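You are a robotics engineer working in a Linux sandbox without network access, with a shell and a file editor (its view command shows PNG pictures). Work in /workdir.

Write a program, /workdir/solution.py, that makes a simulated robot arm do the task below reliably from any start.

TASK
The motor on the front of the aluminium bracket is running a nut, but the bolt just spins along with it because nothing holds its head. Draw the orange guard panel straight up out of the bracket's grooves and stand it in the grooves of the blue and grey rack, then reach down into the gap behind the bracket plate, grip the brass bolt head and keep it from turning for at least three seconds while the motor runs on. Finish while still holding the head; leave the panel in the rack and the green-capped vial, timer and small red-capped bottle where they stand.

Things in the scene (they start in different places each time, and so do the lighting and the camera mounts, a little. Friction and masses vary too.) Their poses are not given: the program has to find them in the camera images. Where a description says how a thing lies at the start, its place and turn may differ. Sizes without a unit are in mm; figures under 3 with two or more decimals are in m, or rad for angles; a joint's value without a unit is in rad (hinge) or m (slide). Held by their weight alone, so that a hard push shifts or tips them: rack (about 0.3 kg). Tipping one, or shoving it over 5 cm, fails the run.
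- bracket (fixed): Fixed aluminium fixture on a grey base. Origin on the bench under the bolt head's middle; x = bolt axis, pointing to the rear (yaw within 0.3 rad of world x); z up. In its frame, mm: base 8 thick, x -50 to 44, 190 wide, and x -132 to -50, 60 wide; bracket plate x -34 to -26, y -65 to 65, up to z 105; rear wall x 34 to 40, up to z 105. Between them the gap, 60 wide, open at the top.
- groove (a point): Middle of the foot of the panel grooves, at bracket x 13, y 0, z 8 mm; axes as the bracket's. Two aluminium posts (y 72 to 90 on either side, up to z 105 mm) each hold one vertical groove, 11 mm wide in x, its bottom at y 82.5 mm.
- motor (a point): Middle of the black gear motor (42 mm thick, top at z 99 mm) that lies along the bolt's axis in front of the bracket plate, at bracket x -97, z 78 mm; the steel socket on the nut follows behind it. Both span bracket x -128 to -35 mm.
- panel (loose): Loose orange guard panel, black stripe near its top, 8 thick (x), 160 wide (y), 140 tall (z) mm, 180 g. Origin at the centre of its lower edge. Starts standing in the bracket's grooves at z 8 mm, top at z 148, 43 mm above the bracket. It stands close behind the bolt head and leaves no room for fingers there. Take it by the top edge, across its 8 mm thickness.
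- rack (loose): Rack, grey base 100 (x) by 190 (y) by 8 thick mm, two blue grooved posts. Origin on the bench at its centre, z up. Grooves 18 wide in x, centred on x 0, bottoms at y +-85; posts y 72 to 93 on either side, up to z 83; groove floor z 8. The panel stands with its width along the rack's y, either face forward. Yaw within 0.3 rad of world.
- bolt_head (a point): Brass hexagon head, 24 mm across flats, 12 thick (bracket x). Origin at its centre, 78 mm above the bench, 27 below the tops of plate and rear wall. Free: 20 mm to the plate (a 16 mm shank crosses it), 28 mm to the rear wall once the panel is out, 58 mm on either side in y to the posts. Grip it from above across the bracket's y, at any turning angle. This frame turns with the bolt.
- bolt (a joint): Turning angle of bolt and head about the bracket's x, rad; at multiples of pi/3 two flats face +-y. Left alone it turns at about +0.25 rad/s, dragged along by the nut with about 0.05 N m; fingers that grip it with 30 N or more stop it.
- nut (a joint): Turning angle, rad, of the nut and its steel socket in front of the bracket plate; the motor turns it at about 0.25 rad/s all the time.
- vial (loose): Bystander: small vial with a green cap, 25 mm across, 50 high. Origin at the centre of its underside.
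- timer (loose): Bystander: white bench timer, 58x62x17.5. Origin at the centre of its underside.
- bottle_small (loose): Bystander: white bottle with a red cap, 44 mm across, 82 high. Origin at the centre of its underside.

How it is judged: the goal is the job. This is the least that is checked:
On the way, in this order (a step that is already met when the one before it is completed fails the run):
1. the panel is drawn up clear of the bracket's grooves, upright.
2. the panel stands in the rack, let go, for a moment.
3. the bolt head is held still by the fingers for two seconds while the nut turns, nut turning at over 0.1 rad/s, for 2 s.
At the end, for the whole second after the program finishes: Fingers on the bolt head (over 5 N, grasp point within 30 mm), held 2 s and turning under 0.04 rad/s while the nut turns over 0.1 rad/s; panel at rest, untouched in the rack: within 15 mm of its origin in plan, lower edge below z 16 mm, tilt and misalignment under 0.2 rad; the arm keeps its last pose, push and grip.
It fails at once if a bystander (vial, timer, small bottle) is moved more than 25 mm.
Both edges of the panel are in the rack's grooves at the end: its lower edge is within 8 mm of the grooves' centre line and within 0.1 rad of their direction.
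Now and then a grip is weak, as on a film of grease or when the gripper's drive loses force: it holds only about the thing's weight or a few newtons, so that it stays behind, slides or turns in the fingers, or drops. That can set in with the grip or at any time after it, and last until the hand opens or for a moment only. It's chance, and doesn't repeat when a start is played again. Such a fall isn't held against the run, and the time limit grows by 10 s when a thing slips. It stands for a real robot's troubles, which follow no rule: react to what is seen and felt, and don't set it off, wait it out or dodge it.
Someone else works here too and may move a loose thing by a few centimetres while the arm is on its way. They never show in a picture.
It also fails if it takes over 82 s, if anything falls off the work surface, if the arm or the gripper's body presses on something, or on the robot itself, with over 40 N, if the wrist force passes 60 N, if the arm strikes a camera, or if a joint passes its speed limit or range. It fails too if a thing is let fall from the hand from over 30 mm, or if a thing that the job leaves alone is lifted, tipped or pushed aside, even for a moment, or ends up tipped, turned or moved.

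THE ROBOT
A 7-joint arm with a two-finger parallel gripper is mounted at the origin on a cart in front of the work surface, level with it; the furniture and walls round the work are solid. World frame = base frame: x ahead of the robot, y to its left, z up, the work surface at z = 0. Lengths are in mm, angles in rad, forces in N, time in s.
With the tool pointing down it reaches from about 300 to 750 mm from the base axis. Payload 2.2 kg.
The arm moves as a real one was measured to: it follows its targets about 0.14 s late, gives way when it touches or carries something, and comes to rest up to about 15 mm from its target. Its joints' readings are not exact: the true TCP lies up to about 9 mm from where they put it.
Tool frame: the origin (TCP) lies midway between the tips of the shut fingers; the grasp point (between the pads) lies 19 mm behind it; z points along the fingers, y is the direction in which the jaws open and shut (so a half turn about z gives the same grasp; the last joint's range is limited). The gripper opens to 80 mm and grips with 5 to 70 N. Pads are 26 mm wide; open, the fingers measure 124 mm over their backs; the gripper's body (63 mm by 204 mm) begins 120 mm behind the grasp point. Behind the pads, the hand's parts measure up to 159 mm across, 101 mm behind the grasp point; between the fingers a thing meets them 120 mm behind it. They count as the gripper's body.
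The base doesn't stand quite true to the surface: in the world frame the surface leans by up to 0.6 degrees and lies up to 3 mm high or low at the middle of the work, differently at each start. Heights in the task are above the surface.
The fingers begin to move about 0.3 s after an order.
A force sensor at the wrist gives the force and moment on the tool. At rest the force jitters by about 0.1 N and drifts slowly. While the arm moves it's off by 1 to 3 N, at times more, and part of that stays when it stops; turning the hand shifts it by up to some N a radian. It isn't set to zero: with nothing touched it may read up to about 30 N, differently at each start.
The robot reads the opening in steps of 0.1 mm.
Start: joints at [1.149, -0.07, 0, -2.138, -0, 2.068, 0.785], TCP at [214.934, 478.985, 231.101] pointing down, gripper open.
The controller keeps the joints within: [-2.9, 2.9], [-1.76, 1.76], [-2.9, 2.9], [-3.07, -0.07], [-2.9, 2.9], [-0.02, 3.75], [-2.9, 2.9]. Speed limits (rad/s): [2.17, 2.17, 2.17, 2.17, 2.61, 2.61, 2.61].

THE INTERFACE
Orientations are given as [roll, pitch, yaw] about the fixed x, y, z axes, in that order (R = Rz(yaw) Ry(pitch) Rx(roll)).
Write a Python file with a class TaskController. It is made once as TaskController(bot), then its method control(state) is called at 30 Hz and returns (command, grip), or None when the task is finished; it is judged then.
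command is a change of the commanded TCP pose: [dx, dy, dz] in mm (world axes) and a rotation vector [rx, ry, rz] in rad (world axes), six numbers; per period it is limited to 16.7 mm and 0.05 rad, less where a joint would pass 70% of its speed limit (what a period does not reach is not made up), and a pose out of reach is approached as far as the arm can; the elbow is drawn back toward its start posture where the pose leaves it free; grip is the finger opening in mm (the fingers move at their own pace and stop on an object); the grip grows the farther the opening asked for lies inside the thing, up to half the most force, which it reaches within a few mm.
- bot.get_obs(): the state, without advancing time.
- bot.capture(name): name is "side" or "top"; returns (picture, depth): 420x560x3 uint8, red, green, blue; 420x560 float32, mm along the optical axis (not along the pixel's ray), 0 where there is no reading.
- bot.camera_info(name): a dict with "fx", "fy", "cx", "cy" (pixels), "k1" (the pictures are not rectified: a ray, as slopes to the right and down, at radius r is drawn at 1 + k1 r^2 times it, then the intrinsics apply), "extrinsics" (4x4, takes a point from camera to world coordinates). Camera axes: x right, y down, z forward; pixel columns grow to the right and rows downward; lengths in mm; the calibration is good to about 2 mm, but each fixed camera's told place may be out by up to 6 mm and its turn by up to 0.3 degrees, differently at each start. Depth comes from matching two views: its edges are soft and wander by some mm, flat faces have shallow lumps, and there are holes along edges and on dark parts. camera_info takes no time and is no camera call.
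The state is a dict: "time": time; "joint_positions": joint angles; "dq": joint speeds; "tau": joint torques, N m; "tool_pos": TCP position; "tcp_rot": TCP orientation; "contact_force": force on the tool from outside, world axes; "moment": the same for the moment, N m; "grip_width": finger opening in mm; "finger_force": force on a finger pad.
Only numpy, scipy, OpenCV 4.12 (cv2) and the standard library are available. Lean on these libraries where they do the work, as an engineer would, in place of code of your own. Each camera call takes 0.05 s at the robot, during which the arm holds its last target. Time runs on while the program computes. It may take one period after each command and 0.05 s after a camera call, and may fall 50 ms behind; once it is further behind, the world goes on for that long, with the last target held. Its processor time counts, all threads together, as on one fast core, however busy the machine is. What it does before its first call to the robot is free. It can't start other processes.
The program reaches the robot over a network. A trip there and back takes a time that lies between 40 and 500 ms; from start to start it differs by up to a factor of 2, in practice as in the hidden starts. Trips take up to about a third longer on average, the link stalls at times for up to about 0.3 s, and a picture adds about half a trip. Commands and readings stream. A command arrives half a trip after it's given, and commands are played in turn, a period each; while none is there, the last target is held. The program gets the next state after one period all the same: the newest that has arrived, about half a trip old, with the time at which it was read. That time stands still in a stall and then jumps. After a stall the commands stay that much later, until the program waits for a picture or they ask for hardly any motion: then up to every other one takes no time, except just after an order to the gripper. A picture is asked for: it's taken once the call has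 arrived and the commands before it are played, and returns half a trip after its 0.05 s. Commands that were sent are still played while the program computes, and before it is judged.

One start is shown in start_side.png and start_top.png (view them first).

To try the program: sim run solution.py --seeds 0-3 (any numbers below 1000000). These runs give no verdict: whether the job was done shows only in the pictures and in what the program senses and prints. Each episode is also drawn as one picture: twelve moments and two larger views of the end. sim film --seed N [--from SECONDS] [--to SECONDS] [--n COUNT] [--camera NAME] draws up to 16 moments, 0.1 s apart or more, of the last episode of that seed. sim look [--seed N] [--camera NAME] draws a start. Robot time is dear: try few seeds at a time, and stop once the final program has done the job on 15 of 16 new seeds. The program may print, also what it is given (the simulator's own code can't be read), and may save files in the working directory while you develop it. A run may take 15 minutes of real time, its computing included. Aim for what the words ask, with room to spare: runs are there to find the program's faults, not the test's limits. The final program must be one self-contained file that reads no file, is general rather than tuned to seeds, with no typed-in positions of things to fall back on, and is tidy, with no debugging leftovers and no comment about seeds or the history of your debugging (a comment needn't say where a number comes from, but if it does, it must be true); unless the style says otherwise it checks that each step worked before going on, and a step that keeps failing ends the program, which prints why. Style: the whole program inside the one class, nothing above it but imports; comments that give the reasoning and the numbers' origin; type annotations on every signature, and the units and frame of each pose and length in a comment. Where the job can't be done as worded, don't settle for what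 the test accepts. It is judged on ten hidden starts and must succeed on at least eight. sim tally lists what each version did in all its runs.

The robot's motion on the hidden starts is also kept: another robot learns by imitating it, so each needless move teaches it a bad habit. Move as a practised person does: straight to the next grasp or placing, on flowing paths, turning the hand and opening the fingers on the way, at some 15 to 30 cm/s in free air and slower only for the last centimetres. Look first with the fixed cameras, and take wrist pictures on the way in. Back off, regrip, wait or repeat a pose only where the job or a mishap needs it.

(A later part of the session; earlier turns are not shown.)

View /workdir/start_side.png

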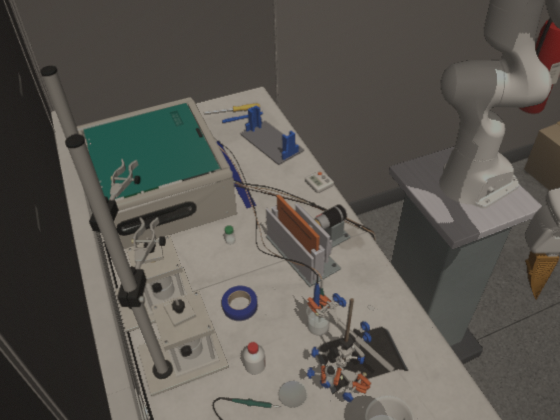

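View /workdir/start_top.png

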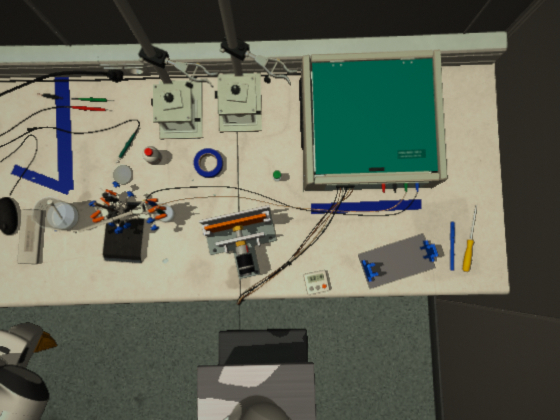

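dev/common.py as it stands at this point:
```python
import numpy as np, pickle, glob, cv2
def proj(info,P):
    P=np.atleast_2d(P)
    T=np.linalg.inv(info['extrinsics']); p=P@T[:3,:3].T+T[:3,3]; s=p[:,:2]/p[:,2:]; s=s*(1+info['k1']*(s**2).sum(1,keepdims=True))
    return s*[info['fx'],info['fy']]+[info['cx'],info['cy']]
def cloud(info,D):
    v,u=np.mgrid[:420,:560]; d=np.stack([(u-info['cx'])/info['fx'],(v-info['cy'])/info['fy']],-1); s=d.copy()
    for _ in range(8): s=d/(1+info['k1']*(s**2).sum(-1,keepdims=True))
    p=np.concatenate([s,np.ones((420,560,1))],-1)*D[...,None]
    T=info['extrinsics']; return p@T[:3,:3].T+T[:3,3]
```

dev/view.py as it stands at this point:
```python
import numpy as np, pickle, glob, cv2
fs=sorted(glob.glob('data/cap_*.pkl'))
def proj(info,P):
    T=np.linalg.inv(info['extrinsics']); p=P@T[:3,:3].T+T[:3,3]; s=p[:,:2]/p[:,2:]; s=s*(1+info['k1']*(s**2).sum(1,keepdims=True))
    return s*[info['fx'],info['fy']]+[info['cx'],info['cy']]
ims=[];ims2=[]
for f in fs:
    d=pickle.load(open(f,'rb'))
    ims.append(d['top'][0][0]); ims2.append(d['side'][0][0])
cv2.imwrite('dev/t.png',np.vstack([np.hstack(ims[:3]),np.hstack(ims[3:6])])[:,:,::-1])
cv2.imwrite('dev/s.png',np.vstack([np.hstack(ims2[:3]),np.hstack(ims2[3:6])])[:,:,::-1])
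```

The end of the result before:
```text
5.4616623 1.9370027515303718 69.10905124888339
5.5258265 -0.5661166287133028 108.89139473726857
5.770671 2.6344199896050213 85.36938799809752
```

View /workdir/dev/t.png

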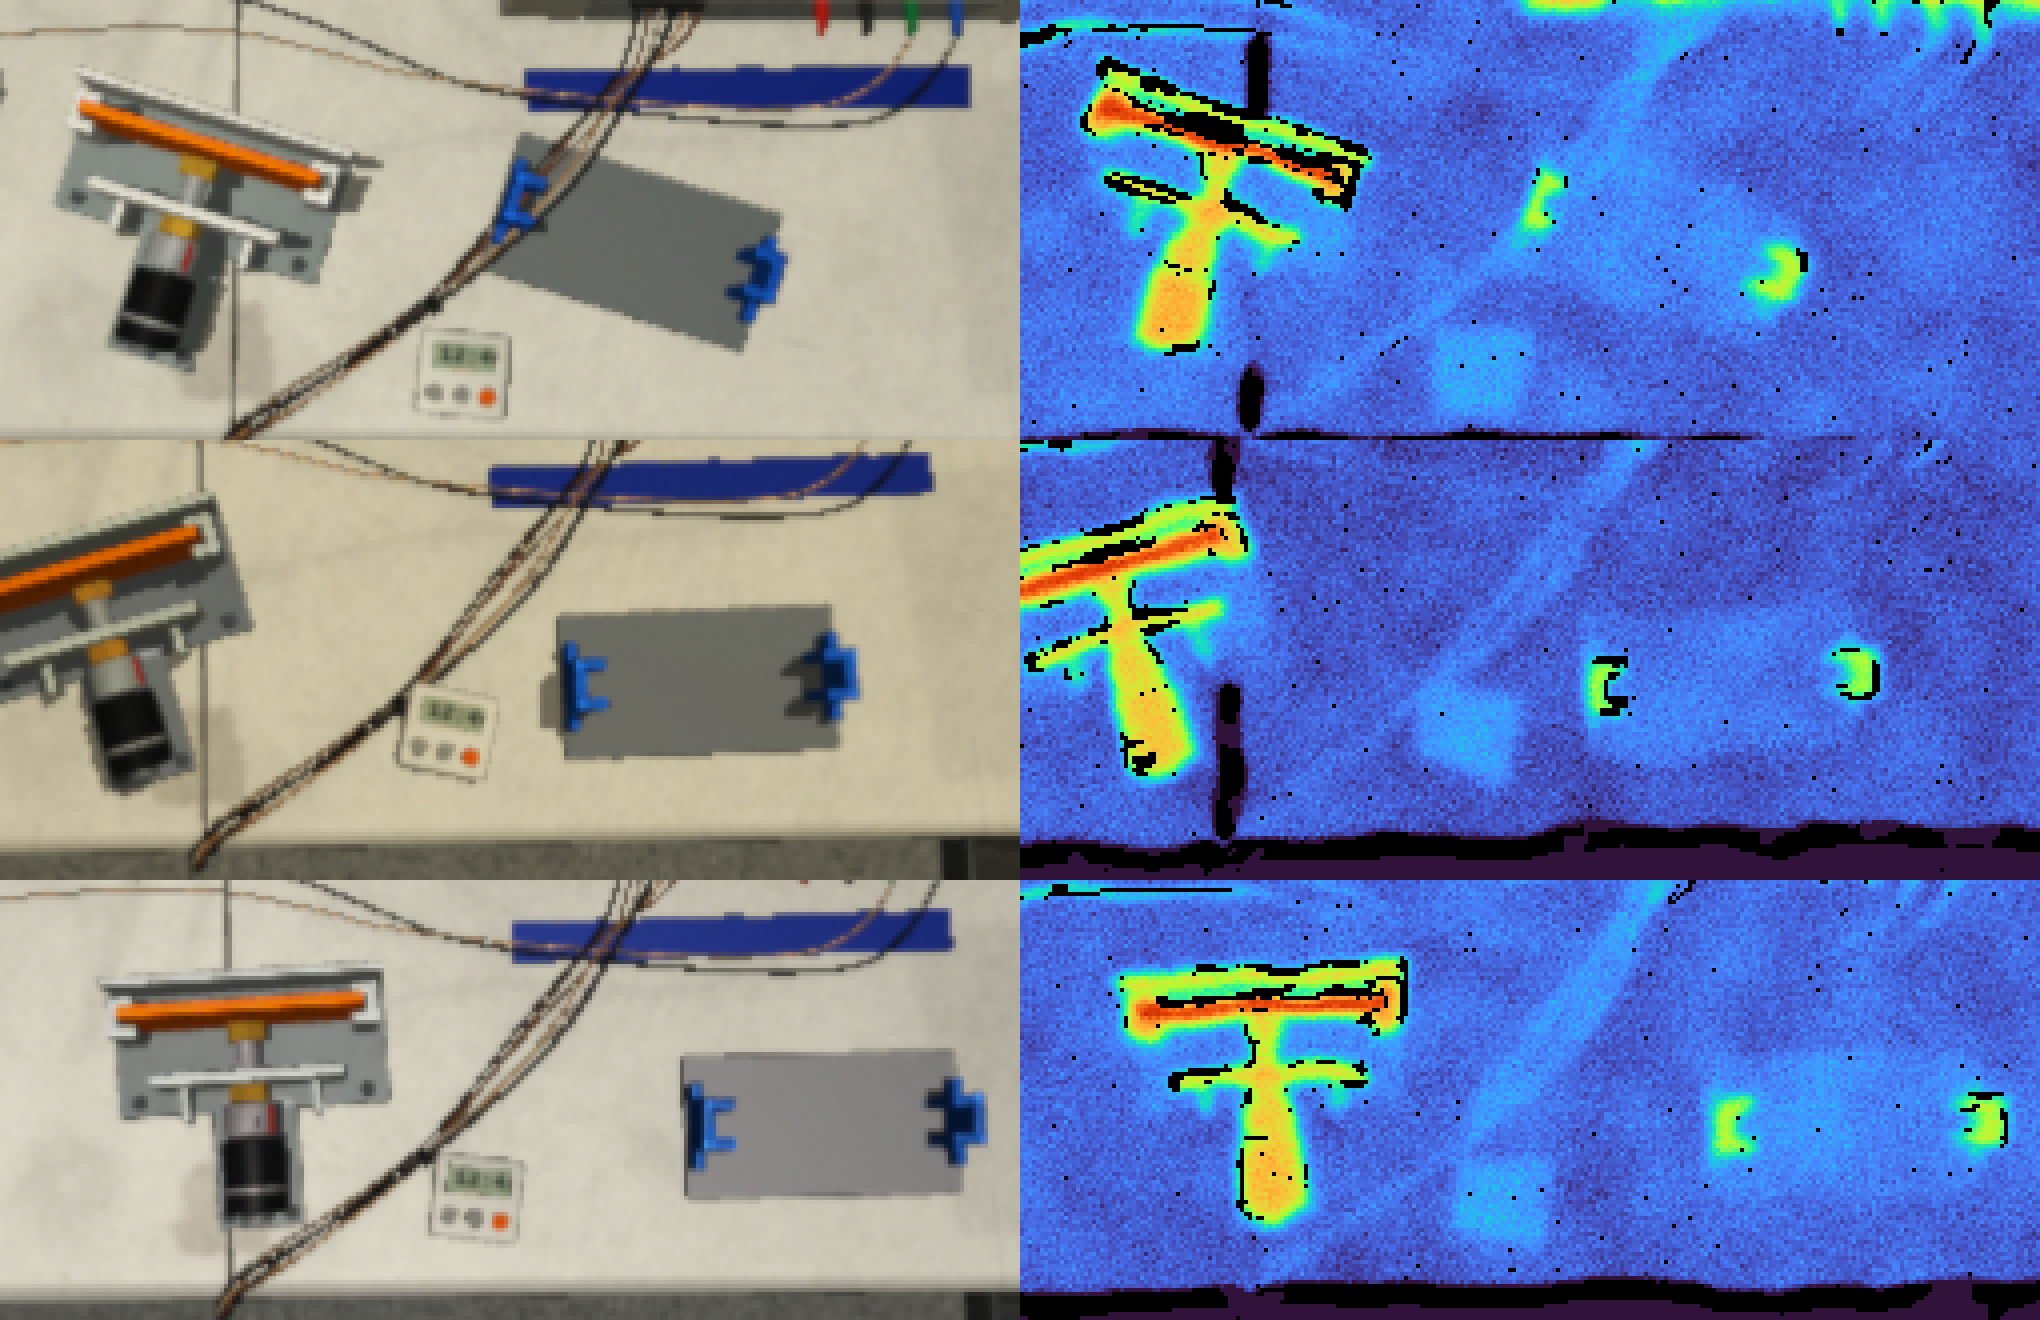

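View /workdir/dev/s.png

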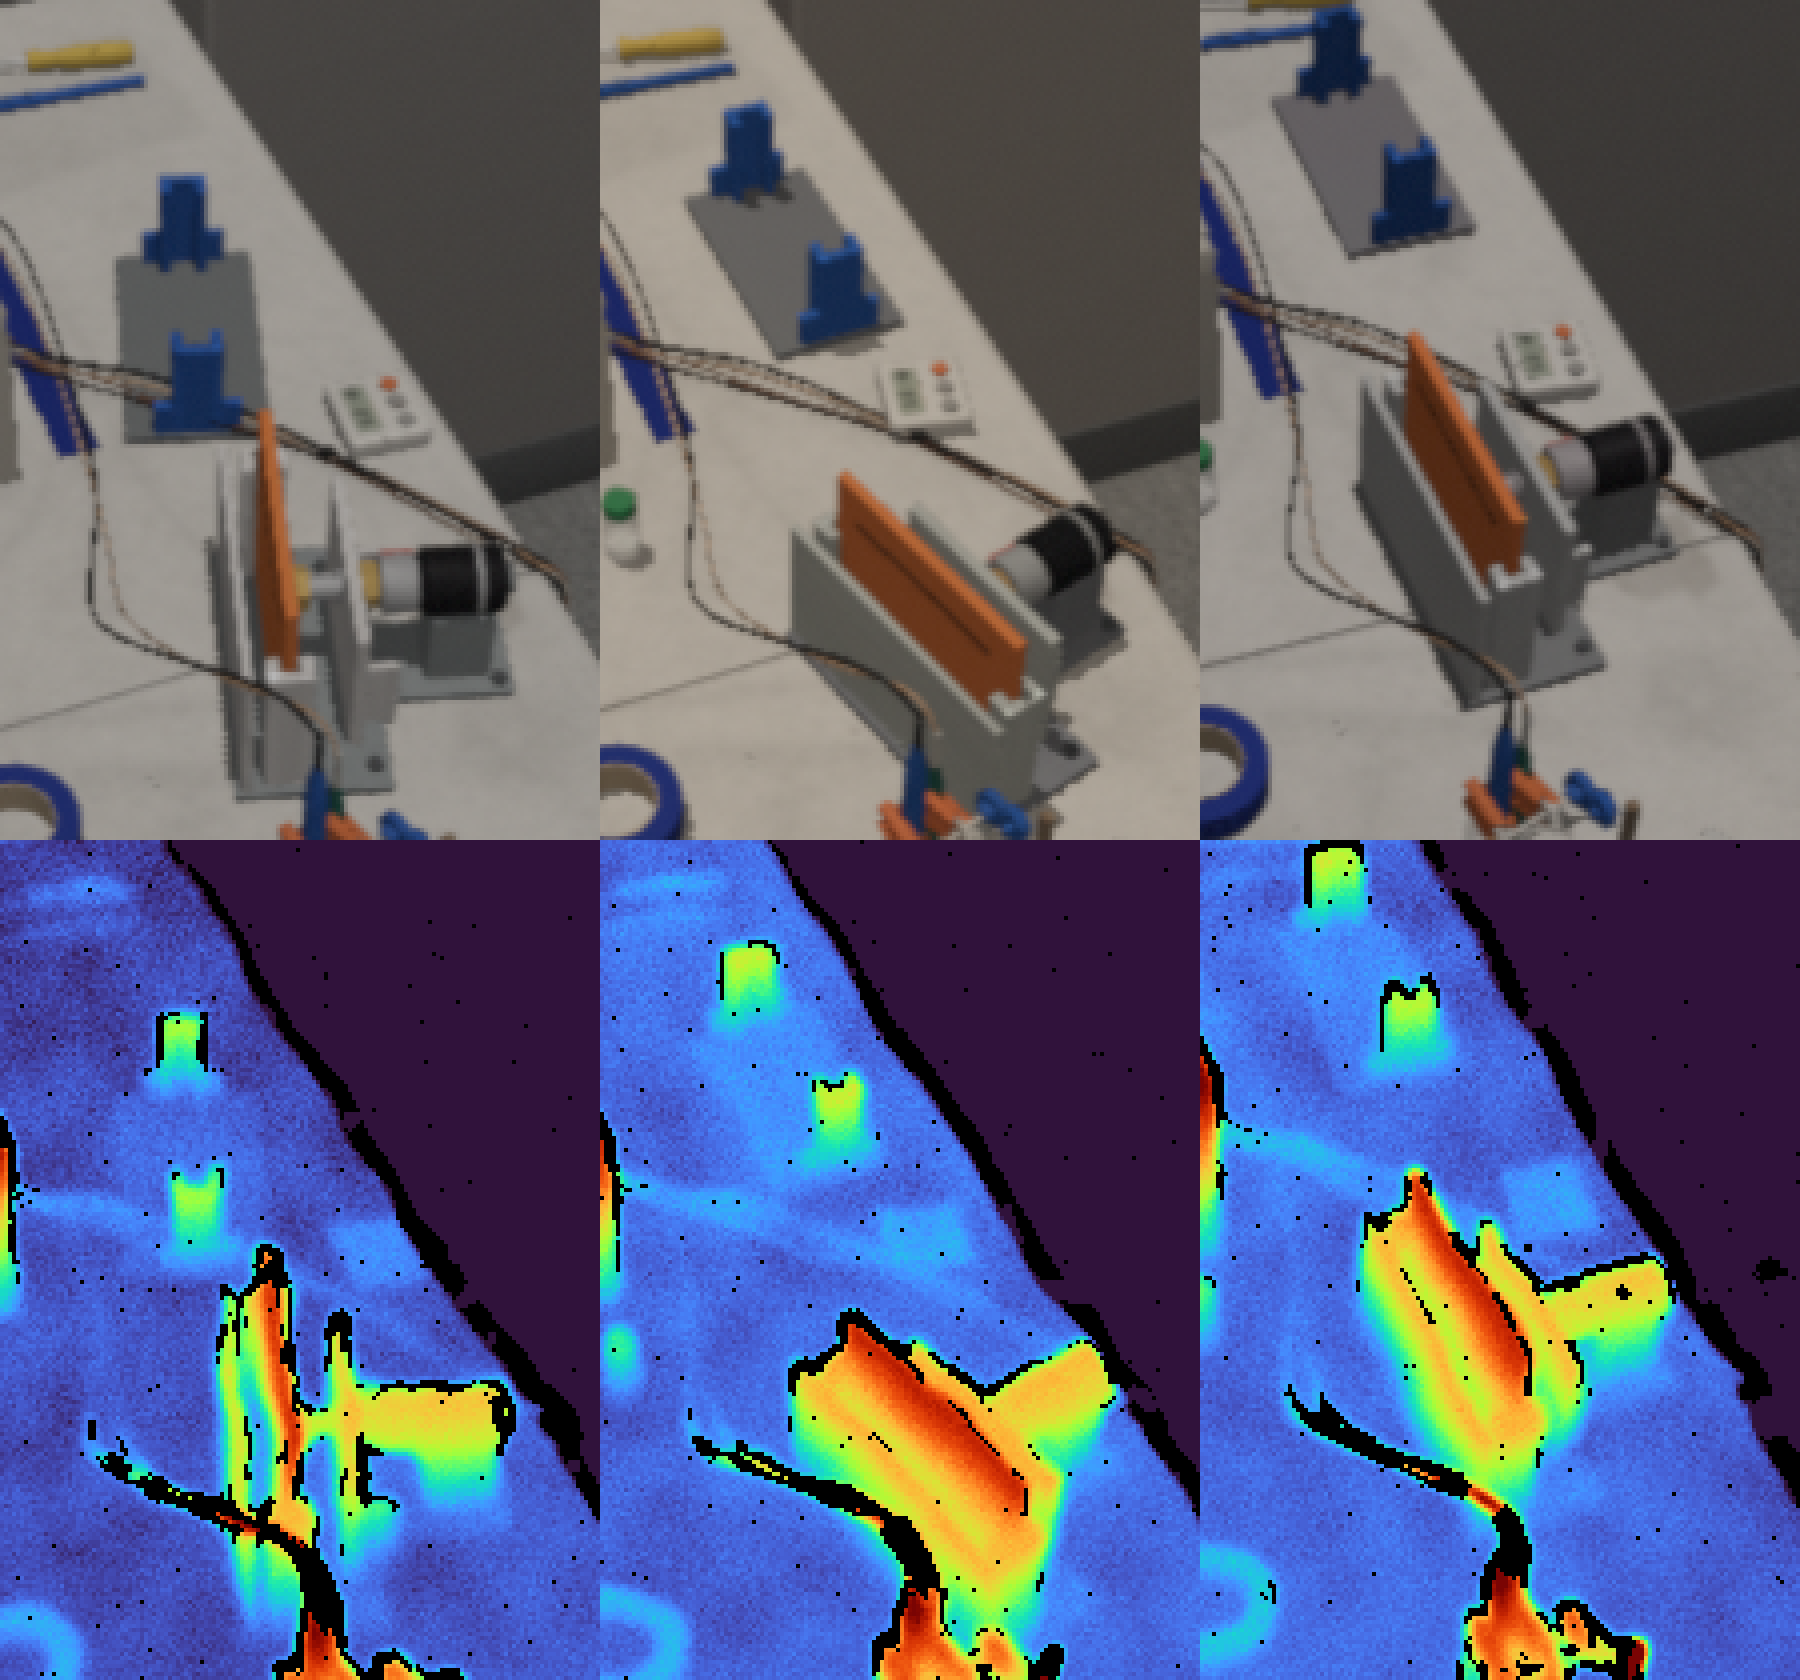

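```bash
cd /workdir; cat > dev/view3.py <<'E'
from common import *
fs=sorted(glob.glob('data/cap_*.pkl'))
d=pickle.load(open(fs[0],'rb'))
H=np.full((500,700),-50.)
for n in('top','side'):
    im,D=d[n][0]; P=cloud(d[n+'_info'],D)[D>0]
    i=((1000-P[:,0])/2).astype(int); j=((700-P[:,1])/2).astype(int); m=(i>=0)&(i<500)&(j>=0)&(j<700)
    np.maximum.at(H,(i[m],j[m]),P[m,2])
H=cv2.dilate(H,np.ones((2,2)))
h=cv2.resize(cv2.applyColorMap(np.clip(H*0.64,0,255).astype(np.uint8),cv2.COLORMAP_TURBO),None,fx=2,fy=2)
for x in range(0,1000,100): cv2.line(h,(0,1000-x),(1400,1000-x),(90,90,90)); cv2.putText(h,str(x),(0,1000-x),0,.5,(255,255,255))
for y in range(-600,700,100): cv2.line(h,(700-y,0),(700-y,1000),(90,90,90)); cv2.putText(h,str(y),(700-y,15),0,.5,(255,255,255))
cv2.imwrite('dev/t.png',h)
for x in range(300,750,50): print(x,[int(H[(1000-x-50)//2:(1000-x)//2,(700-y-50)//2:(700-y)//2].max()) for y in range(550,-600,-50)])
rows=[]
for f in fs:
    d=pickle.load(open(f,'rb'))
    im=d['side'][0][0][100:330,240:560]; hsv=cv2.cvtColor(im,cv2.COLOR_RGB2HSV_FULL)
    hh=cv2.applyColorMap(np.clip(hsv[...,0].astype(int)*6,0,255).astype(np.uint8),cv2.COLORMAP_TURBO); hh[hsv[...,1]<110]=0
    rows.append(np.hstack([im[...,::-1],hh]))
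cv2.imwrite('dev/s.png',cv2.resize(np.vstack([np.hstack(rows[i:i+2]) for i in (0,2,4)]),None,fx=1.5,fy=1.5))
E
python3 dev/view3.py
```

View /workdir/dev/t.png

View /workdir/dev/s.png

```text
300 [16, 13, 468, 452, 12, 9, 14, 11, 14, 13, 18, 21, 12, 12, 16, 13, 11, 8, 16, 11, 8, 8, 5]
350 [19, 16, 18, 17, 16, 18, 14, 19, 17, 87, 97, 37, 21, 27, 27, 21, 13, 12, 15, 16, 16, 9, 13]
400 [27, 17, 18, 17, 22, 24, 18, 19, 14, 101, 111, 73, 36, 34, 29, 20, 28, 55, 84, 54, 18, 10, 18]
450 [32, 13, 51, 78, 72, 86, 48, 38, 30, 93, 109, 135, 131, 71, 75, 78, 38, 23, 81, 13, 19, 15, 17]
500 [113, 112, 112, 118, 128, 213, 125, 106, 112, 141, 139, 141, 136, 66, 70, 75, 23, 19, 10, 15, 14, 14, 17]
550 [117, 112, 113, 126, 188, 229, 164, 162, 166, 134, 88, 53, 15, 15, 12, 16, 43, 28, 28, 27, 44, 17, 17]
600 [107, 115, 91, 109, 127, 86, 130, 113, 109, 46, 43, 54, 27, 17, 159, 169, 166, 167, 167, 166, 164, 164, 155]
650 [21, 17, 12, 31, 64, 17, 57, 91, 35, 32, 32, 17, 50, 63, 153, 170, 173, 177, 173, 171, 175, 169, 154]
700 [16, 19, 18, 16, 24, 20, 20, 14, 27, 37, 37, 15, 15, 29, 153, 170, 173, 171, 170, 171, 172, 169, 154]
```

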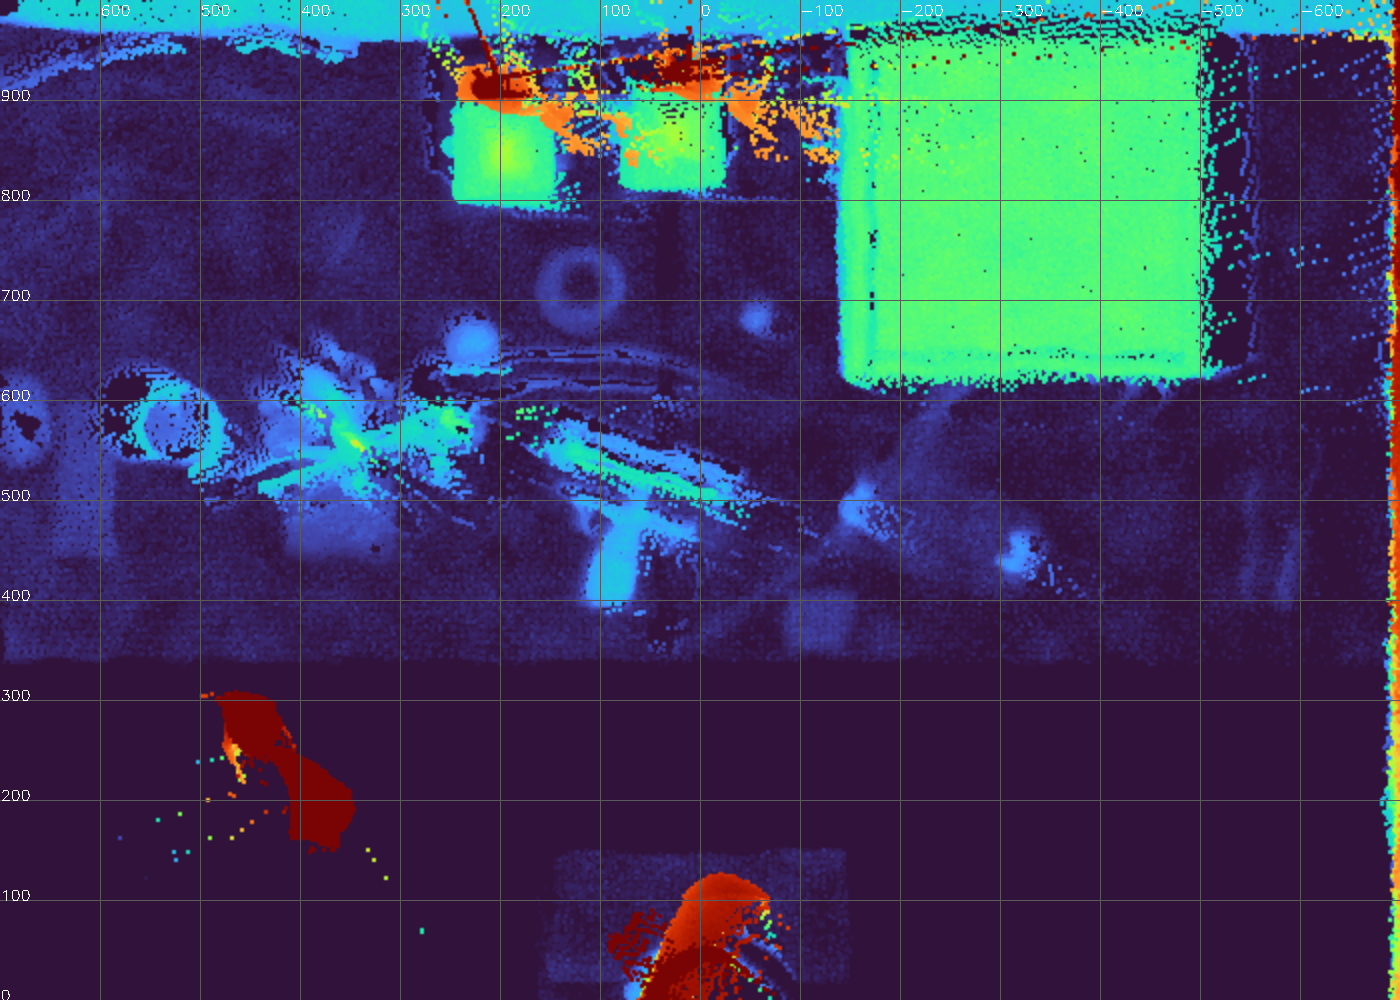

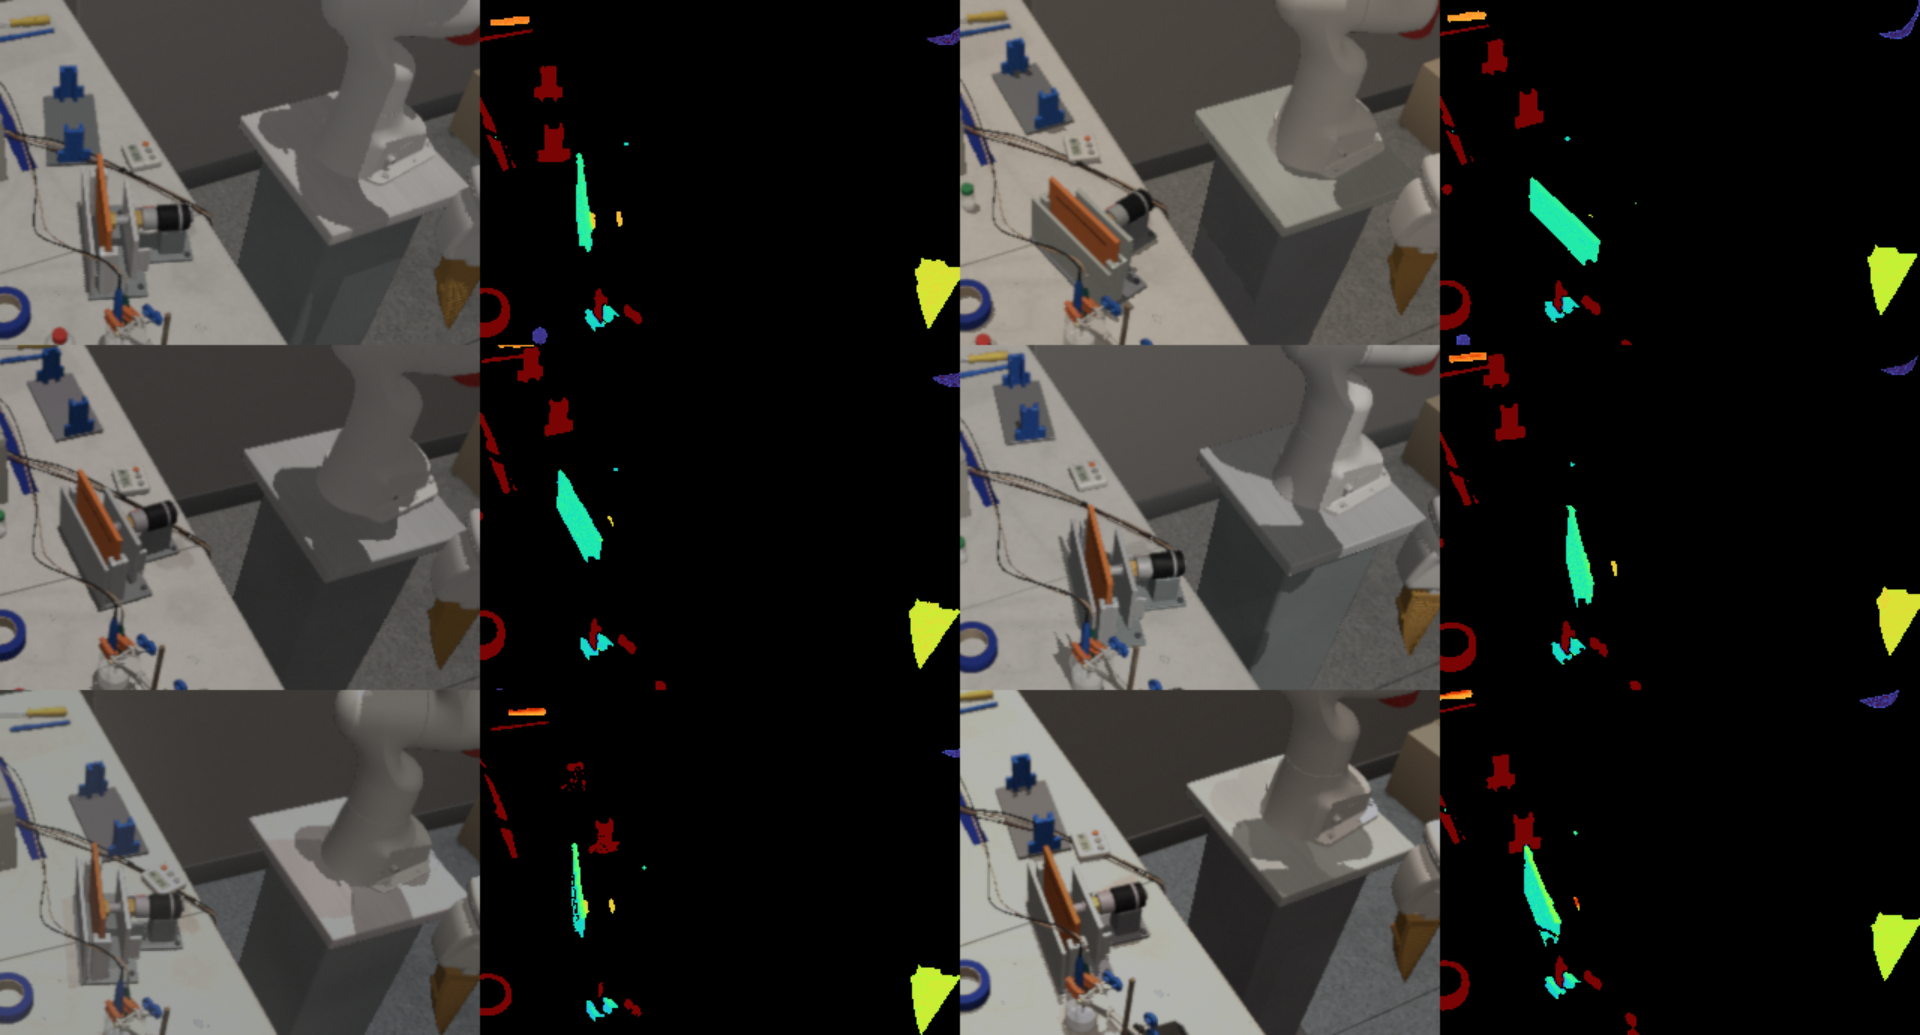

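```bash
cd /workdir; cat > dev/vis.py <<'E'
import itertools
import numpy as np, cv2
from scipy.optimize import least_squares
from scipy.spatial.transform import Rotation as Rot
from common import proj, cloud
def box(x,y,z): return np.array(list(itertools.product(x,y,z)),float)
def rack_boxes(cx=15,fx=27,fy=85,fz=30,fy2=93):
    b=[]
    for s in(-1,1):
        b+=[box((-cx,cx),(85*s,93*s),(8,83)),box((9,cx),(72*s,85*s),(8,83)),box((-9,-cx),(72*s,85*s),(8,83)),box((-fx,fx),(fy*s,fy2*s),(8,fz))]
    return np.array(b)
def view(info,im,D):
    P=cloud(info,D)
    bench=(abs(P[...,2])<12)&(D>0)
    w=np.median(im[bench],0); f=im.astype(np.float32)*(w.mean()/w).astype(np.float32)
    r,g,b=f[...,0],f[...,1],f[...,2]
    out={'info':info,'P':P,'im':im,'D':D}
    for n,c,lo,hi in(('orange',r-b,.1,.52),('blue',b-r,.15,.7)):
        mn=np.minimum(r,b); h=(g-mn)/np.maximum(c,1)
        c=np.maximum(c,0)*((h<hi)&(h>lo)|(c<15))
        s=c/(r+b+10)
        a=np.maximum(np.clip((s-.06)/.3,0,1)*(s>.2), c/np.maximum(cv2.dilate(c,np.ones((5,5))),35))
        out[n]=a.astype(np.float32); out[n+'h']=h; out[n+'s']=s
    return out
def render(info,B,roi,cut=None):
    u0,v0,u1,v1=roi; S=4
    img=np.zeros(((v1-v0)*S,(u1-u0)*S),np.uint8)
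    for BB,val in((B,255),(cut,0)):
        if BB is None: continue
        uv=((proj(info,BB.reshape(-1,3))-[u0,v0]+.5)*S-.5).reshape(len(BB),-1,2)
        for q in np.round(uv*16).astype(np.int32): cv2.fillConvexPoly(img,cv2.convexHull(q),val,cv2.LINE_8,4)
    return cv2.resize(img,(u1-u0,v1-v0),interpolation=cv2.INTER_AREA).astype(np.float32)/255
def place(B,p,yaw): return B@Rot.from_euler('z',yaw).as_matrix().T+p
def roi_of(info,B,m=6):
    uv=proj(info,B.reshape(-1,3)); lo=np.floor(uv.min(0)-m).astype(int); hi=np.ceil(uv.max(0)+m).astype(int)
    return max(lo[0],0),max(lo[1],0),min(hi[0],560),min(hi[1],420)
def lm(f,x0,step):
    def jac(x): return np.stack([(f(x+d)-f(x-d))/(2*d.sum()) for d in np.diag(step)],1)
    return least_squares(f,x0,jac,x_scale=step,loss='soft_l1',f_scale=.3,max_nfev=15,ftol=1e-3)
def G(a): return cv2.GaussianBlur(a,(0,0),.8)
E
cat > dev/t1.py <<'E'
from common import *
from vis import *
import time
fs=sorted(glob.glob('data/cap_*.pkl'))
tiles=[]
for f in fs:
    d=pickle.load(open(f,'rb'))
    V={n:view(d[n+'_info'],*d[n][0]) for n in('top','side')}
    t=V['top']; m=(t['blue']>.6)&(t['P'][...,2]>45)&(t['P'][...,2]<100)&(t['D']>0)&(t['P'][...,1]<0)&(t['P'][...,0]<600)
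    p=t['P'][m][:,:2]; s=p[:,1]>(p[:,1].max()+p[:,1].min())/2; a,b=p[s].mean(0),p[~s].mean(0)
    c=(a+b)/2; yaw=np.arctan2(*(a-b)[::-1])-np.pi/2
    R={n:roi_of(V[n]['info'],place(rack_boxes(),[*c,0],yaw),10) for n in V}
    row=[]
    for n in V:
        r=R[n]; obs=V[n]['blue'][r[1]:r[3],r[0]:r[2]]
        fn=lambda x:G(render(V[n]['info'],place(rack_boxes(),[x[0],x[1],0],x[2]),r)-obs).ravel()
        t0=time.time();s=lm(fn,np.array([*c,yaw]),np.array([1,1,.01])); t0=time.time()-t0
        fn2=lambda x:G(render(V[n]['info'],place(rack_boxes(*x[3:]),[x[0],x[1],0],x[2]),r)-obs).ravel()
        s2=lm(fn2,np.array([*s.x,15,27,85,30,93]),np.array([1,1,.01,1,1,1,1,1]))
        print(n,np.round([*c,yaw],3),s.x.round(3),round(s.cost,1),s2.x.round(2),round(s2.cost,1),round(t0,3))
        mod=render(V[n]['info'],place(rack_boxes(*s2.x[3:]),[*s2.x[:2],0],s2.x[2]),r)
        tl=np.zeros((110,110,3),np.uint8); tl[:mod.shape[0],:mod.shape[1]]=(np.dstack([mod,obs,mod])*255)[:110,:110]; row.append(tl)
    for n in V:
        for k in('orange','blue'):
            m=(V[n][k+'s']>.3)&(V[n]['P'][...,2]>50)&(V[n]['P'][...,2]<160)&(V[n]['P'][...,1]<170)&(V[n]['P'][...,0]>350)&(V[n]['P'][...,0]<600)
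            print('   ',n,k,np.percentile(V[n][k+'h'][m],[5,50,90]).round(2),np.percentile(V[n][k+'s'][m],[5,50,90]).round(2))
    tiles.append(np.vstack(row))
cv2.imwrite('dev/t.png',cv2.resize(np.hstack(tiles),None,fx=3,fy=3,interpolation=0))
E
python3 dev/t1.py
```

View /workdir/dev/t.png

```text
top [ 4.70496e+02 -2.36280e+02 -2.94000e-01] [ 4.71469e+02 -2.36820e+02 -3.10000e-01] 78.5 [ 4.7143e+02 -2.3660e+02 -3.1000e-01  1.7190e+01  3.0510e+01  8.5170e+01
  3.1170e+01  9.2490e+01] 75.1 0.019
side [ 4.70496e+02 -2.36280e+02 -2.94000e-01] [ 4.66791e+02 -2.30041e+02 -2.97000e-01] 21.1 [ 4.6677e+02 -2.2964e+02 -3.0000e-01  1.6210e+01  2.8960e+01  8.3180e+01
  3.2230e+01  9.0650e+01] 16.6 0.008
    top orange [0.34 0.43 0.51] [0.47 0.91 0.96]
    top blue [0.27 0.33 0.35] [0.48 0.77 0.79]
    side orange [0.35 0.37 0.39] [0.36 0.5  0.53]
    side blue [0.33 0.35 0.36] [0.51 0.57 0.59]
top [ 4.32595e+02 -2.94795e+02  4.20000e-02] [ 4.31978e+02 -2.96680e+02  2.20000e-02] 111.1 [ 4.3189e+02 -2.9669e+02  2.0000e-02  1.8070e+01  3.0580e+01  8.3530e+01
  2.7790e+01  9.2690e+01] 104.0 0.007
side [ 4.32595e+02 -2.94795e+02  4.20000e-02] [ 4.33873e+02 -3.07912e+02  1.80000e-02] 24.8 [ 4.3400e+02 -3.0769e+02  2.0000e-02  1.5120e+01  2.8090e+01  8.4130e+01
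  3.3240e+01  9.2960e+01] 22.9 0.008
    top orange [0.38 0.42 0.48] [0.63 0.88 0.95]
    top blue [0.31 0.34 0.35] [0.7  0.76 0.78]
    side orange [0.34 0.35 0.38] [0.41 0.5  0.52]
    side blue [0.31 0.35 0.36] [0.42 0.56 0.58]
top [ 4.40604e+02 -3.81162e+02  1.40000e-02] [ 4.41946e+02 -3.82487e+02  1.00000e-02] 76.2 [ 4.4193e+02 -3.8225e+02  1.0000e-02  1.7140e+01  2.9430e+01  8.5220e+01
  3.2720e+01  9.2230e+01] 72.8 0.005
side [ 4.40604e+02 -3.81162e+02  1.40000e-02] [ 4.41096e+02 -3.78027e+02  1.00000e-02] 20.0 [ 4.4125e+02 -3.7720e+02  1.0000e-02  1.5400e+01  2.8410e+01  8.5920e+01
  3.3650e+01  9.1500e+01] 18.5 0.007
    top orange [0.34 0.42 0.49] [0.53 0.85 0.93]
    top blue [0.31 0.34 0.37] [0.46 0.64 0.73]
    side orange [0.32 0.35 0.37] [0.41 0.53 0.56]
    side blue [0.31 0.35 0.36] [0.39 0.55 0.6 ]
top [ 4.30918e+02 -3.91064e+02 -2.09000e-01] [ 4.32112e+02 -3.88932e+02 -2.14000e-01] 24.5 [ 4.3211e+02 -3.8899e+02 -2.1000e-01  1.6760e+01  2.9610e+01  8.3930e+01
  2.8110e+01  9.3230e+01] 20.7 0.007
side [ 4.30918e+02 -3.91064e+02 -2.09000e-01] [ 4.41167e+02 -3.71872e+02 -2.05000e-01] 16.1 [ 4.4142e+02 -3.7144e+02 -2.0000e-01  1.5800e+01  2.8460e+01  8.1390e+01
  3.1260e+01  9.0060e+01] 12.8 0.008
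    top orange [0.36 0.47 0.51] [0.5  0.92 0.95]
    top blue [0.29 0.31 0.33] [0.66 0.77 0.79]
    side orange [0.33 0.36 0.38] [0.43 0.52 0.56]
    side blue [0.29 0.31 0.33] [0.41 0.57 0.59]
top [ 4.19450e+02 -2.13142e+02 -4.10000e-02] [ 4.18020e+02 -2.13496e+02 -2.40000e-02] 4.8 [ 4.1784e+02 -2.1339e+02 -2.0000e-02  1.6870e+01  2.9730e+01  8.5640e+01
  3.1880e+01  9.2460e+01] 2.7 0.007
side [ 4.19450e+02 -2.13142e+02 -4.10000e-02] [ 4.24855e+02 -2.18891e+02 -1.20000e-02] 15.0 [ 4.2508e+02 -2.1816e+02 -1.0000e-02  1.3550e+01  2.8170e+01  8.6720e+01
  3.4110e+01  8.8950e+01] 12.8 0.012
    top orange [0.35 0.41 0.49] [0.42 0.86 0.9 ]
    top blue [0.36 0.42 0.51] [0.38 0.66 0.71]
    side orange [0.27 0.38 0.41] [0.31 0.4  0.42]
    side blue [0.28 0.31 0.34] [0.32 0.38 0.43]
top [ 4.63817e+02 -1.86487e+02 -1.85000e-01] [ 4.63946e+02 -1.85560e+02 -1.63000e-01] 19.9 [ 4.6409e+02 -1.8578e+02 -1.6000e-01  1.5340e+01  2.9130e+01  8.5080e+01
  2.3090e+01  9.2910e+01] 19.3 0.006
side [ 4.63817e+02 -1.86487e+02 -1.85000e-01] [ 4.66290e+02 -1.84602e+02 -1.57000e-01] 11.9 [ 4.6651e+02 -1.8437e+02 -1.5000e-01  1.4270e+01  2.7590e+01  8.3940e+01
  3.0770e+01  9.1420e+01] 10.8 0.007
    top orange [0.32 0.36 0.47] [0.52 0.86 0.91]
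    top blue [0.34 0.39 0.42] [0.46 0.64 0.71]
    side orange [0.29 0.33 0.44] [0.41 0.54 0.59]
    side blue [0.3  0.34 0.36] [0.43 0.54 0.58]
```

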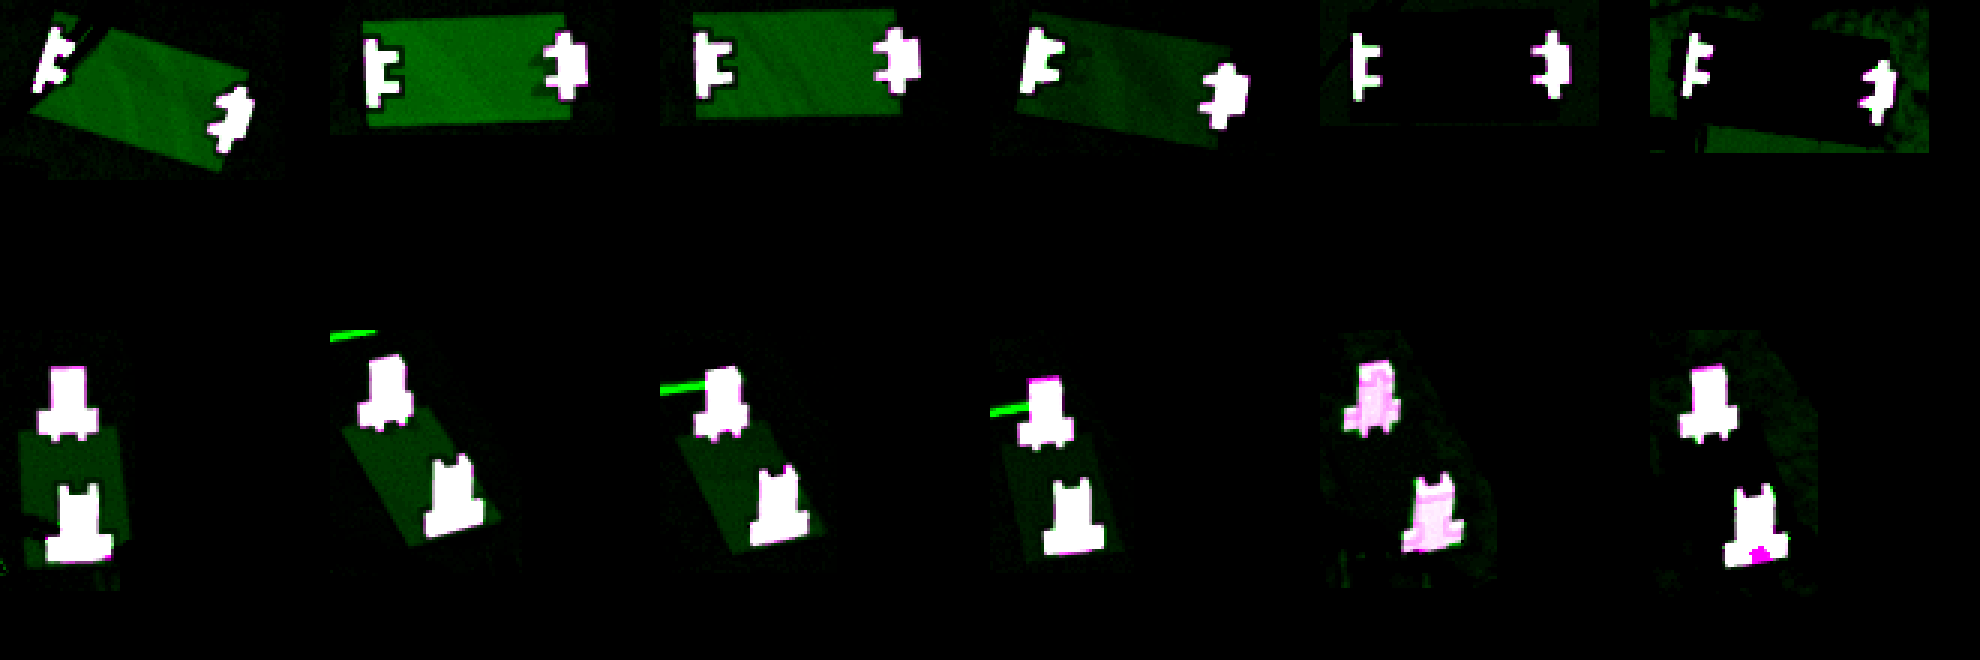

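```bash
cd /workdir; cat > dev/proto_body.py <<'E'
import pickle,time
class TaskController:
    def __init__(s,bot):
        s.bot=bot; s.log=[]; s.shots={}
        s.st=bot.get_obs(); s.p=s.st['tool_pos'].copy(); s.R=Rot.from_euler('xyz',s.st['tcp_rot']); s.g=80; s.yaw=s.st['tcp_rot'][2]
        s.gen=s.run(); s.ph=''; s.n=0
    def control(s,st):
        s.st=st
        try: p,yaw=next(s.gen)
        except StopIteration:
            pickle.dump({'log':s.log,'shots':s.shots},open('/workdir/data/proto_%d.pkl'%time.time_ns(),'wb')); return None
        R=Rot.from_euler('xyz',[np.pi,0,yaw]); c=np.r_[p-s.p,(R*s.R.inv()).as_rotvec()]; s.p=p.copy(); s.R=R; s.yaw=yaw
        s.log.append(dict(st,cmd=p.copy(),yaw=yaw,g=s.g,ph=s.ph))
        return c,s.g
    def shot(s,k):
        s.shots[k]={n:(s.bot.camera_info(n),*s.bot.capture(n)) for n in('top','side')}; s.shots[k]['obs']=s.bot.get_obs(); return s.shots[k]
    def move(s,p,yaw,T,ph):
        s.ph=ph; p0,y0=s.p.copy(),s.yaw; n=int(T*30)
        for i in range(1,n+1):
            u=i/n; u=u**3*(10-15*u+6*u*u); yield p0+(np.array(p)-p0)*u,y0+(yaw-y0)*u
    def wait(s,T):
        for i in range(int(T*30)): yield s.p,s.yaw
    def fix(s,p,yaw,ph):
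        yield from s.wait(.5)
        for k in range(2):
            e=p-s.st['tool_pos']; print(ph,'err',e.round(1),(np.array([np.pi,0,yaw])-s.st['tcp_rot']+np.pi)%(2*np.pi)-np.pi)
            yield from s.move(s.p+e,s.yaw,.3,ph+'fix'); yield from s.wait(.5)
        print(ph,'err',(p-s.st['tool_pos']).round(1),s.st['contact_force'].round(1))
    def run(s):
        sh=s.shot('start'); t=view(*sh['top']); P=t['P']
        m=(t['blue']>.6)&(P[...,2]>45)&(P[...,2]<100)&(t['D']>0)&(P[...,1]<0)&(P[...,0]<600)
        p=P[m][:,:2]; q=p[:,1]>(p[:,1].max()+p[:,1].min())/2; a,b=p[q].mean(0),p[~q].mean(0)
        c=(a+b)/2; ry=np.arctan2(*(a-b)[::-1])-np.pi/2
        n,l,stt,_=cv2.connectedComponentsWithStats(((t['oranges']>.5)&(t['orange']>.6)&(abs(P[...,1])<180)&(P[...,0]>350)|(t['oranges']>.5)&(t['D']==0)).astype(np.uint8))
        m=l==1+stt[1:,4].argmax(); o=t['info']['extrinsics'][:3,3]; r=cloud(t['info'],np.ones((420,560)))[m]-o; q=(o+r*((148-o[2])/r[:,2:]))[:,:2]
        pc=q.mean(0); v=np.linalg.svd(q-pc,full_matrices=False)[2][0]; v*=np.sign(v[1]); by=np.arctan2(v[1],v[0])-np.pi/2
        print(pc,by,c,ry); s.g=45
        yield from s.move([*pc,175],by+np.pi/2,2.6,'over'); yield from s.fix(np.r_[pc,175],s.yaw,'over'); s.shot('over')
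        yield from s.move(s.p-[0,0,55],s.yaw,1,'down'); yield from s.fix(np.r_[pc,120],s.yaw,'down'); s.shot('pre')
        s.g=0; s.ph='close'; yield from s.wait(1.5); s.shot('grip'); print(s.st)
        yield from s.move(s.p+[0,0,125],s.yaw,1.8,'lift'); yield from s.wait(.5); s.shot('lift'); print(s.st)
        yield from s.move([*c,235],ry+np.pi/2,2,'carry'); yield from s.fix(np.r_[c,215],s.yaw,'carry'); s.shot('hover')
        for d in([3,0,0],[3,0,0],[-3,0,0],[-3,0,0],[0,3,0],[0,3,0],[0,-3,0],[0,-3,0]):
            p0=s.st['tool_pos']; yield from s.move(s.p+d,s.yaw,.2,'step'); yield from s.wait(.5); print(d,(s.st['tool_pos']-p0).round(2))
E
(grep -v '^from common' dev/vis.py; sed -n '2,$p' dev/common.py; cat dev/proto_body.py) > dev/proto.py; sim run dev/proto.py --seeds 1-2
```

```text
seed 1: ran (25.6 s, 0.13 s of it while the program computed)
  peaks (forces smoothed over 0.04 s; joint_speed as a share of its limit): {'wrist_N': 5.58, 'joint_speed': 0.44}
  printed:
    [507.77674004 108.69687683] 0.26737690261334923 [ 432.59534053 -294.79470727] 0.042476220848727486
    over err [6.3 1.9 1.1] [-0.00345158 -0.01243607  0.00592533]
    over err [-1.   0.2  0.5] [ 0.00046034 -0.01413765  0.00620668]
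    over err [-1.1  0.1  0.3] [ 2.4 -1.1 -1.8]
    down err [-4.9 -0.4 -0.9] [-0.00983719 -0.01701296  0.00572933]
    down err [-2.6 -1.   1.7] [-0.01225813 -0.01470573  0.00447973]
    down err [-1.9 -0.7  2.3] [ 2.8 -1.  -1.7]
    {'time': 10.775, 'joint_positions': array([ 0.27412367,  0.07543638, -0.05694318, -2.27411451, -0.01029208,
            2.3530468 , -0.82329473]), 'dq': array([-0.01493424,  0.00345125,  0.01249684,  0.00153069,  0.00158336,
           -0.00085876,  0.00029187]), 'tau': array([ -1.37015155, -31.85564666,   0.62721091,  19.32943237,
             1.0519763 ,   1.87248836,  -0.31170978]), 'tool_pos': array([514.64431   , 111.02785203, 118.97589024]), 'tcp_rot': array([3.13847041, 0.01174101, 1.83286778]), 'contact_force': array([ 5.71697781, -0.71300053, -3.06322447]), 'moment': array([ 0.13305356, -0.97259844,  0.02311067]), 'finger_force': 34.95515361428261, 'grip_width': 6.161}
    {'time': 13.5417, 'joint_positions': array([ 0.25440707, -0.08724829, -0.03613322, -2.14482527, -0.01028807,
            2.05199943, -0.8232931 ]), 'dq': array([-0.00591902, -0.00256285,  0.0053252 , -0.00240581, -0.00169623,
            0.00140166,  0.00045644]), 'tau': array([ -1.34434416, -30.29456088,   0.77002112,  24.92811951,
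             0.9749678 ,   2.14417772,  -0.29795712]), 'tool_pos': array([507.02809911, 110.36213171, 235.46383178]), 'tcp_rot': array([-3.13573281,  0.00572925,  1.83151741]), 'contact_force': array([ 2.7160222 , -1.13868274, -3.730751  ]), 'moment': array([-0.04887271, -0.06094498, -0.05196685]), 'finger_force': 34.976093913428485, 'grip_width': 6.161}
    carry err [  6.4  -4.5 -14.2] [-0.01416833 -0.00674304  0.00416157]
    carry err [ 1.  -0.1  1.2] [-0.0190713  -0.00628813  0.00573192]
    carry err [-1.   0.8 -1.3] [ 2.3 -2.  -3.8]
    [3, 0, 0] [2.7  0.25 0.34]
    [3, 0, 0] [ 3.17 -0.25 -0.16]
    [-3, 0, 0] [-1.07 -1.68  0.01]
    [-3, 0, 0] [-1.04 -1.53  0.03]
    [0, 3, 0] [1.59 2.33 0.03]
    [0, 3, 0] [1.33 1.99 0.02]
    [0, -3, 0] [-1.53 -2.28  0.  ]
    [0, -3, 0] [-1.35 -1.98  0.  ]
seed 2: ran (25.29 s, 0.12 s of it while the program computed)
  peaks (forces smoothed over 0.04 s; joint_speed as a share of its limit): {'wrist_N': 2.69, 'joint_speed': 0.36}
  printed:
    [493.49247811  94.42266149] -0.23853637880624712 [ 430.91787046 -391.06404   ] -0.20882024276043443
    over err [6.4 1.5 0.8] [ 0.00256198 -0.0112894   0.00565192]
    over err [-0.7  0.4  0.6] [ 0.00537642 -0.01186481  0.00595159]
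    over err [-0.8  0.1  0.1] [ 0.3 -1.3 -6.2]
    down err [-5.3 -0.3 -1. ] [-0.00083496 -0.01911381  0.00564376]
    down err [-2.6 -0.7  1.8] [-0.00380763 -0.01948783  0.00413587]
    down err [-2.  -0.5  2.3] [ 0.2 -1.5 -6.4]
    {'time': 10.625, 'joint_positions': array([ 0.25225881,  0.03044803, -0.05642511, -2.33215837, -0.01812167,
            2.35000405, -0.3338499 ]), 'dq': array([-0.01199923,  0.00163975,  0.01294106, -0.0010826 ,  0.00024859,
           -0.00209174,  0.00055901]), 'tau': array([ -1.51901674, -30.92992792,   0.61353474,  19.72259272,
             1.26152602,   2.64391081,  -0.27630945]), 'tool_pos': array([495.64865752,  94.99913945, 117.70265584]), 'tcp_rot': array([-3.13651568,  0.01852579,  1.32756152]), 'contact_force': array([ 0.46017287, -1.59100925, -6.60530485]), 'moment': array([ 0.00869653, -0.04854856, -0.0113135 ]), 'finger_force': 34.99425298534334, 'grip_width': 6.161}
    {'time': 13.3417, 'joint_positions': array([ 0.23318431, -0.13649703, -0.03531519, -2.20015479, -0.01812995,
            2.05778209, -0.33384681]), 'dq': array([-0.00589145,  0.0003904 ,  0.0033291 , -0.00291955,  0.00064415,
           -0.00104984,  0.00077328]), 'tau': array([ -1.47385152, -28.93416594,   0.59162174,  24.84051563,
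             1.25454717,   2.23746733,  -0.35596028]), 'tool_pos': array([493.15270086,  95.17792661, 235.43962617]), 'tcp_rot': array([-3.14108381,  0.01266036,  1.3255936 ]), 'contact_force': array([-0.04951004, -1.48935331, -8.2363749 ]), 'moment': array([ 0.04211806,  0.07933387, -0.02089839]), 'finger_force': 34.99324633972719, 'grip_width': 6.161}
    carry err [  2.9  -3.3 -13. ] [-0.00601815 -0.01336141  0.00339159]
    carry err [ 2.9 -2.9 -0.6] [-0.0173575  -0.00456542  0.00401256]
    carry err [-0.5 -1.1 -1. ] [-0.  -1.2 -8.2]
    [3, 0, 0] [ 3.91  0.38 -0.13]
    [3, 0, 0] [ 3.67  0.12 -0.12]
    [-3, 0, 0] [-1.02 -1.19 -0.15]
    [-3, 0, 0] [-0.92 -1.   -0.12]
    [0, 3, 0] [ 1.89  2.15 -0.1 ]
    [0, 3, 0] [ 1.57  1.79 -0.06]
    [0, -3, 0] [-1.51 -1.69 -0.03]
    [0, -3, 0] [-1.28 -1.44 -0.01]
seed 1 drawn, picture: /workdir/pics/film_8_1.png
seed 2 drawn, picture: /workdir/pics/film_8_2.png
2 run
```

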